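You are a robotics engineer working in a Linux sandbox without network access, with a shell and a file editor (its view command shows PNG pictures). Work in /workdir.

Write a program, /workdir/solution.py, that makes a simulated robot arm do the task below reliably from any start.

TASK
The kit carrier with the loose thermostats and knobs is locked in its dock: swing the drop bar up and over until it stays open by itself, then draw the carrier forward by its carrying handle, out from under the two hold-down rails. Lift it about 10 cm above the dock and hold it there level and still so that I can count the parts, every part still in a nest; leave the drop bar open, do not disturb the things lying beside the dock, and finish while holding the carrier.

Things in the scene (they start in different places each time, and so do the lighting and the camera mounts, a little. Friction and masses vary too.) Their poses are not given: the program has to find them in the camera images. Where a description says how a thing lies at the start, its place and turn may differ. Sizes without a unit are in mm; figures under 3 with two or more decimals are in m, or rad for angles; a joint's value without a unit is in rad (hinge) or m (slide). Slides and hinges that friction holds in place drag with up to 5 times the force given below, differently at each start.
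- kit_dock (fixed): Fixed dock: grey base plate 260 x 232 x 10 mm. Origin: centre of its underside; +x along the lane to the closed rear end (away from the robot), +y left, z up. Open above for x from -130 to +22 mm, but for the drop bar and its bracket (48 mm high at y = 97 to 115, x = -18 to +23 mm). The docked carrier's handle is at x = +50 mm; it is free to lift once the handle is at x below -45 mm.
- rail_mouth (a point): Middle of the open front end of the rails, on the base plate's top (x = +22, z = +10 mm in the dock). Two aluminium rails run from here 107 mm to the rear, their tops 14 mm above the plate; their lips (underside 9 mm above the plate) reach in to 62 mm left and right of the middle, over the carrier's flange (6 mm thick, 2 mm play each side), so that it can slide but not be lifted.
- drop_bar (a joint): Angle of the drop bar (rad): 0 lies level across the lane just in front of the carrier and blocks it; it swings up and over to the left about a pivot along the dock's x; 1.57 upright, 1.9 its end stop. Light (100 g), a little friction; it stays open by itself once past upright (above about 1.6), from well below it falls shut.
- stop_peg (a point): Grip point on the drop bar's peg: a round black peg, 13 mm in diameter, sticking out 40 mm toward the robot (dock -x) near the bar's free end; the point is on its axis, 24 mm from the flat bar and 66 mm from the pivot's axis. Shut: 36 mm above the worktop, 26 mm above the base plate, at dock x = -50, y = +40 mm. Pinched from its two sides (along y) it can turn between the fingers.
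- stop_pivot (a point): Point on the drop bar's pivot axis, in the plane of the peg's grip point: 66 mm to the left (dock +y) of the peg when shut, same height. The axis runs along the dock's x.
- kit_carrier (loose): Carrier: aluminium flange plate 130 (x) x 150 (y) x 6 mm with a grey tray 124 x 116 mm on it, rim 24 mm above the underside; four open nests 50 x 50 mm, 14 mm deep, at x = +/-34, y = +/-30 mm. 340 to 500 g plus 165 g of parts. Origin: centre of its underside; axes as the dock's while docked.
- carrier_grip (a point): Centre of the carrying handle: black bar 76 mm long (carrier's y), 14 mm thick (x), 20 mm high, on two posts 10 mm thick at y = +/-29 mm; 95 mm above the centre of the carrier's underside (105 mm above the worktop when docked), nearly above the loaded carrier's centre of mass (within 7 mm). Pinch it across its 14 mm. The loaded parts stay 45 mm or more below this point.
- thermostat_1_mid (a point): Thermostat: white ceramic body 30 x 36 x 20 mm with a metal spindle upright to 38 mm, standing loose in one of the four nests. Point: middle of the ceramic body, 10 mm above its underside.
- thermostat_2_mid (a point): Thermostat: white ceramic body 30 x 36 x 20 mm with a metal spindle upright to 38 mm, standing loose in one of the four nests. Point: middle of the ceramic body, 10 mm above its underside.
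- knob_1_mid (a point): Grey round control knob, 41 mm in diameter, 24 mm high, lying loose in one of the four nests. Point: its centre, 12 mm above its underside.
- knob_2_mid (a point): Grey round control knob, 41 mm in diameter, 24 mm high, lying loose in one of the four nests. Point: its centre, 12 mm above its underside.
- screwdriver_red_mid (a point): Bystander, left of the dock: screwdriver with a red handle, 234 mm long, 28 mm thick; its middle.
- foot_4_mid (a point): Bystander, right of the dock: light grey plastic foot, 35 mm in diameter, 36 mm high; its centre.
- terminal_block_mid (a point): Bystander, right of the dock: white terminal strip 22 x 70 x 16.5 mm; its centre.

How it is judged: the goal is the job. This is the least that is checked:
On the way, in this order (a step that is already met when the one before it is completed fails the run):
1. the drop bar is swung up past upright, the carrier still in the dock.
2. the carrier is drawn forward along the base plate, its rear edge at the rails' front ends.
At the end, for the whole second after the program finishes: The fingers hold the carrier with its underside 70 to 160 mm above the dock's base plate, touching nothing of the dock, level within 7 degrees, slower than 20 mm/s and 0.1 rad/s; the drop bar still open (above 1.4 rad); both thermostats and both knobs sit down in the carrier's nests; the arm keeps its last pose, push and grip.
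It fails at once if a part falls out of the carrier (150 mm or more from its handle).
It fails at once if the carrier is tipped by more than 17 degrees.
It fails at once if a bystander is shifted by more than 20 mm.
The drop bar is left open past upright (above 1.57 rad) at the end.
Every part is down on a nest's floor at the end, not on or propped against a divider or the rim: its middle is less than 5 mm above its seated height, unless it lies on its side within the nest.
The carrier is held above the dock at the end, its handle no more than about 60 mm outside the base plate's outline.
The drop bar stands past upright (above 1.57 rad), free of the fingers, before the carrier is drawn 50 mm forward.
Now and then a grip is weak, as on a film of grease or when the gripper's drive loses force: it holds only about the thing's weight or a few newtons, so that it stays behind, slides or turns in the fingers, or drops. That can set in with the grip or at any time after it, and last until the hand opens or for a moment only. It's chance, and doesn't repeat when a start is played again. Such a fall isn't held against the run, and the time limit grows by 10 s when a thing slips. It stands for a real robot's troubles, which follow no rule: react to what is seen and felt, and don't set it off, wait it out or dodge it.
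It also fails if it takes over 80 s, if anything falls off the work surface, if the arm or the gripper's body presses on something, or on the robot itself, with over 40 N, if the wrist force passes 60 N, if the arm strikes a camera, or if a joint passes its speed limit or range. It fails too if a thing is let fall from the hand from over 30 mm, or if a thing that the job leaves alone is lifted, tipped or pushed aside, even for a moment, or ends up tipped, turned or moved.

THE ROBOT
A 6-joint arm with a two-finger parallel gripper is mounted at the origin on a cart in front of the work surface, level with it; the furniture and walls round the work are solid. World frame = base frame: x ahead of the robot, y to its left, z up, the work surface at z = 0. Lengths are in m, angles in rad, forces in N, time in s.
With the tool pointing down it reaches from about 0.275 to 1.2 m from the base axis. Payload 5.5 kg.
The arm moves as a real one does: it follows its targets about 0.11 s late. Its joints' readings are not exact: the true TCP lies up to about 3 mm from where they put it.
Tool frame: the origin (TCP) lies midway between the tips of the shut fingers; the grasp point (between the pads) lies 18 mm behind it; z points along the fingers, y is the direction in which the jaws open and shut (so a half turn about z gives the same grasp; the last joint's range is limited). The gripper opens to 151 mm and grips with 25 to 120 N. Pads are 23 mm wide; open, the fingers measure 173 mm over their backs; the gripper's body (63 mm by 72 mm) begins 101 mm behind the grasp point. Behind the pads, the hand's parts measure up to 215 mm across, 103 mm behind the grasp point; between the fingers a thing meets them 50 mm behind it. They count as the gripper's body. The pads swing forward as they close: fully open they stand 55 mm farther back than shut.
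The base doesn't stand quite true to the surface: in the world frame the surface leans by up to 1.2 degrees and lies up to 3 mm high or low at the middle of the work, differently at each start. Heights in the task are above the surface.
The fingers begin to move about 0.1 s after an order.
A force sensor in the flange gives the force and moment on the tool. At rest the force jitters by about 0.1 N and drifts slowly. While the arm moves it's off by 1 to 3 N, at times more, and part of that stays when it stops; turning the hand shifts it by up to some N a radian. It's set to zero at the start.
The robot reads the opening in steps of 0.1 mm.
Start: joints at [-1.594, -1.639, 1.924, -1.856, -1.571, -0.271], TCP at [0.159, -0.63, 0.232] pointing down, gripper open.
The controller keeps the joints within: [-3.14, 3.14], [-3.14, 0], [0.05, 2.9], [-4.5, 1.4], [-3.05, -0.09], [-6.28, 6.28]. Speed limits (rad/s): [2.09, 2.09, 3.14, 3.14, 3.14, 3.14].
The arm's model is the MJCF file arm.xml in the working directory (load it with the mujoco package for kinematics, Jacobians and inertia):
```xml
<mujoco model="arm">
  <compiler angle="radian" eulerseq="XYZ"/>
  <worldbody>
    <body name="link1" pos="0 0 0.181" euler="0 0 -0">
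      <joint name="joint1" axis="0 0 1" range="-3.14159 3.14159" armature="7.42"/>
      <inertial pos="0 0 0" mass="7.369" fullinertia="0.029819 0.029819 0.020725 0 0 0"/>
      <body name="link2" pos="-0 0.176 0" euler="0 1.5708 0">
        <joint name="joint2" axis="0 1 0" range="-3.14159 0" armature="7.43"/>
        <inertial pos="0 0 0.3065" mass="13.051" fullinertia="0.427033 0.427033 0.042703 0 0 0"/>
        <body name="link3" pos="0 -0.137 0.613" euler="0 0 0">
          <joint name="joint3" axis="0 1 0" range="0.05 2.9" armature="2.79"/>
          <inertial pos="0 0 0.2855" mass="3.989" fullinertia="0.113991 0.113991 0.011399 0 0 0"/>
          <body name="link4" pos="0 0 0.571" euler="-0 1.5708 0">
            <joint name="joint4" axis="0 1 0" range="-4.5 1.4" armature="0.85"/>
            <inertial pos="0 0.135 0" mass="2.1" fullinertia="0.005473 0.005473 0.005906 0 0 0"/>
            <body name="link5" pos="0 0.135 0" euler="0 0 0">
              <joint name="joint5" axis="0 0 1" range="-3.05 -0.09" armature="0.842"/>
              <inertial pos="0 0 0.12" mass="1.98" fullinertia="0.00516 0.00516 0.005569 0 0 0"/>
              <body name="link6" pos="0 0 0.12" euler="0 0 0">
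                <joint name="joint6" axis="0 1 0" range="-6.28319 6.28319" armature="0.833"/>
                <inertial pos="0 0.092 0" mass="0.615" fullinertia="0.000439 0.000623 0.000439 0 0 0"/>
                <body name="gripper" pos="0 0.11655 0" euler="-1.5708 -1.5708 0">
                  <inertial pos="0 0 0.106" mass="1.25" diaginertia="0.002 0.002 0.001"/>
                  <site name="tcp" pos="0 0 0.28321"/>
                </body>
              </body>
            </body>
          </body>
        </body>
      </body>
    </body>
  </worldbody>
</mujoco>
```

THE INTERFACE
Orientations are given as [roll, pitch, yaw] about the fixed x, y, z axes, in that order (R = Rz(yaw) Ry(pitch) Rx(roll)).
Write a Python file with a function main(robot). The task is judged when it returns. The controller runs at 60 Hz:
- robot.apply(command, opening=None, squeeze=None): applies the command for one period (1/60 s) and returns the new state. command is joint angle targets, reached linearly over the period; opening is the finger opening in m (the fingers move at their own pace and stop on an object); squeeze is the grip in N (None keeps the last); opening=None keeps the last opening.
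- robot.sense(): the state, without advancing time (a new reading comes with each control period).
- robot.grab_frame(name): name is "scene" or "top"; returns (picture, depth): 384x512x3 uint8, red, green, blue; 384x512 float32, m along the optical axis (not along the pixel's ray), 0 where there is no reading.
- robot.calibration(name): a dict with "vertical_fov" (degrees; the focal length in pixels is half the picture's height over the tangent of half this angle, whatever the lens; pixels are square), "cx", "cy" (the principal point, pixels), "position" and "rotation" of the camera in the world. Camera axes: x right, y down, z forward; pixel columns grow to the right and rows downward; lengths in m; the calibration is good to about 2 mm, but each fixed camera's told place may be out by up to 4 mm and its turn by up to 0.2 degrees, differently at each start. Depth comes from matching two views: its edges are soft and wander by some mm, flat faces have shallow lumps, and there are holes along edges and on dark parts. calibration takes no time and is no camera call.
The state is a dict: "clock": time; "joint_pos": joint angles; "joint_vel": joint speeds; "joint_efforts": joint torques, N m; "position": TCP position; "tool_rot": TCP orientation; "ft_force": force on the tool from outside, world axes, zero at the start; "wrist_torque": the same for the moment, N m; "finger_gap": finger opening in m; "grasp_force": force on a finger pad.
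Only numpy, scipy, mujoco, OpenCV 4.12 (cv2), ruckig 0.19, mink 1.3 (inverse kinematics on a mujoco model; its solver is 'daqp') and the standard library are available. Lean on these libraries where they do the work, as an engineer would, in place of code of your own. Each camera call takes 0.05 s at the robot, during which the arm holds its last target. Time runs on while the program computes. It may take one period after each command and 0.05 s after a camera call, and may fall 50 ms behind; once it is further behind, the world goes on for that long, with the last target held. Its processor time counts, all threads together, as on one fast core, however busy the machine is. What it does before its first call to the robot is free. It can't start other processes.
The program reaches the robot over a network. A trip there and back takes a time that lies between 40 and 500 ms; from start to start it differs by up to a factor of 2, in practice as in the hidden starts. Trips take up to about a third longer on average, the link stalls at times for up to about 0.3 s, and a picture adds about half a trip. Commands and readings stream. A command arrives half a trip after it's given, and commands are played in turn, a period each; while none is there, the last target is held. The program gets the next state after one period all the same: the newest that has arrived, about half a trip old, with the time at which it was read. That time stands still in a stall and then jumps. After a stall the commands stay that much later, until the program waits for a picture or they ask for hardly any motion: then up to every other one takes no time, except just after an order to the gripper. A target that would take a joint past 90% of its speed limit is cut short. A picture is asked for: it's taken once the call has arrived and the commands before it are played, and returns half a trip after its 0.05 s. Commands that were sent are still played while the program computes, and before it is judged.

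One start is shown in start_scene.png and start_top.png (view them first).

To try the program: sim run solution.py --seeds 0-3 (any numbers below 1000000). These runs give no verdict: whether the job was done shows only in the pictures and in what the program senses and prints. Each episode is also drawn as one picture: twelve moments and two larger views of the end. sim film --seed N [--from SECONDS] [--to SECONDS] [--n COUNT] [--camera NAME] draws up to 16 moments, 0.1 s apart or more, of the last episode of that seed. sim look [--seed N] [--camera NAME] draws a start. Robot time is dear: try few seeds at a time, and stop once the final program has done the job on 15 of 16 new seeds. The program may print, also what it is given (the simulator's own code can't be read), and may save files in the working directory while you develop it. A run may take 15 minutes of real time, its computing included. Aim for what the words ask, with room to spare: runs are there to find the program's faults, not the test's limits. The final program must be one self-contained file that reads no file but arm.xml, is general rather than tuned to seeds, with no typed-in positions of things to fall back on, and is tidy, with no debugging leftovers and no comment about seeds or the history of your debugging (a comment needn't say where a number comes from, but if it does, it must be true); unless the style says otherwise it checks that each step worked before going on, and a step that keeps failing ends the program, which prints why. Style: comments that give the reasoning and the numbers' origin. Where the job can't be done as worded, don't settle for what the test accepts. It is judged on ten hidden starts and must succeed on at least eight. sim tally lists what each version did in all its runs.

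View /workdir/start_scene.png

View /workdir/start_top.png

```bash
cd /workdir; ls -la; cat arm.xml; sim --help; nproc; python -V
```

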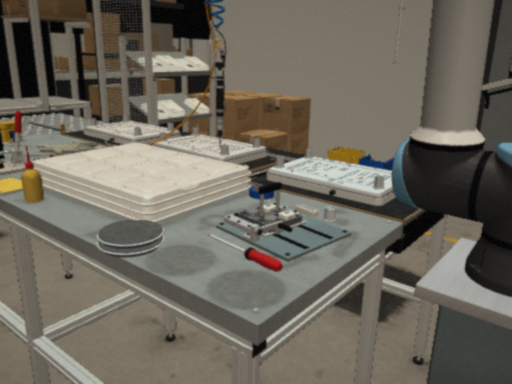

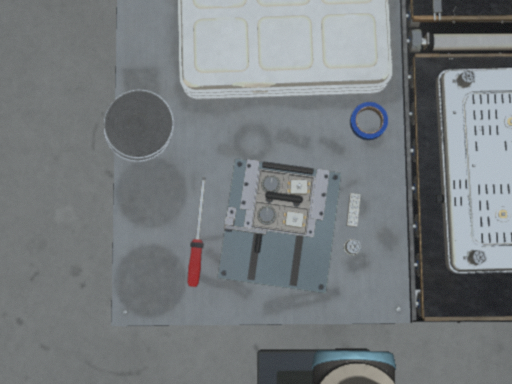

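```text
total 576
drwxr-xr-x  3 agent agent   4096 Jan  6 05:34 .
drwxr-xr-x 23 root  root    4096 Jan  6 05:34 ..
-rw-r--r--  1 agent agent   1917 Jan  1  1970 arm.xml
drwxr-xr-x  2 agent agent   4096 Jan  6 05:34 pics
-rw-r--r--  1 agent agent 299200 Jan  1  1970 start_scene.png
-rw-r--r--  1 agent agent 269302 Jan  1  1970 start_top.png
<mujoco model="arm">
  <compiler angle="radian" eulerseq="XYZ"/>
  <worldbody>
    <body name="link1" pos="0 0 0.181" euler="0 0 -0">
      <joint name="joint1" axis="0 0 1" range="-3.14159 3.14159" armature="7.42"/>
      <inertial pos="0 0 0" mass="7.369" fullinertia="0.029819 0.029819 0.020725 0 0 0"/>
      <body name="link2" pos="-0 0.176 0" euler="0 1.5708 0">
        <joint name="joint2" axis="0 1 0" range="-3.14159 0" armature="7.43"/>
        <inertial pos="0 0 0.3065" mass="13.051" fullinertia="0.427033 0.427033 0.042703 0 0 0"/>
        <body name="link3" pos="0 -0.137 0.613" euler="0 0 0">
          <joint name="joint3" axis="0 1 0" range="0.05 2.9" armature="2.79"/>
          <inertial pos="0 0 0.2855" mass="3.989" fullinertia="0.113991 0.113991 0.011399 0 0 0"/>
          <body name="link4" pos="0 0 0.571" euler="-0 1.5708 0">
            <joint name="joint4" axis="0 1 0" range="-4.5 1.4" armature="0.85"/>
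            <inertial pos="0 0.135 0" mass="2.1" fullinertia="0.005473 0.005473 0.005906 0 0 0"/>
            <body name="link5" pos="0 0.135 0" euler="0 0 0">
              <joint name="joint5" axis="0 0 1" range="-3.05 -0.09" armature="0.842"/>
              <inertial pos="0 0 0.12" mass="1.98" fullinertia="0.00516 0.00516 0.005569 0 0 0"/>
              <body name="link6" pos="0 0 0.12" euler="0 0 0">
                <joint name="joint6" axis="0 1 0" range="-6.28319 6.28319" armature="0.833"/>
                <inertial pos="0 0.092 0" mass="0.615" fullinertia="0.000439 0.000623 0.000439 0 0 0"/>
                <body name="gripper" pos="0 0.11655 0" euler="-1.5708 -1.5708 0">
                  <inertial pos="0 0 0.106" mass="1.25" diaginertia="0.002 0.002 0.001"/>
                  <site name="tcp" pos="0 0 0.28321"/>
                </body>
              </body>
            </body>
          </body>
        </body>
      </body>
    </body>
  </worldbody>
</mujoco>usage: sim [-h] {run,look,film,tally} ...

positional arguments:
  {run,look,film,tally}

options:
  -h, --help            show this help message and exit
4
Python 3.13.15
```

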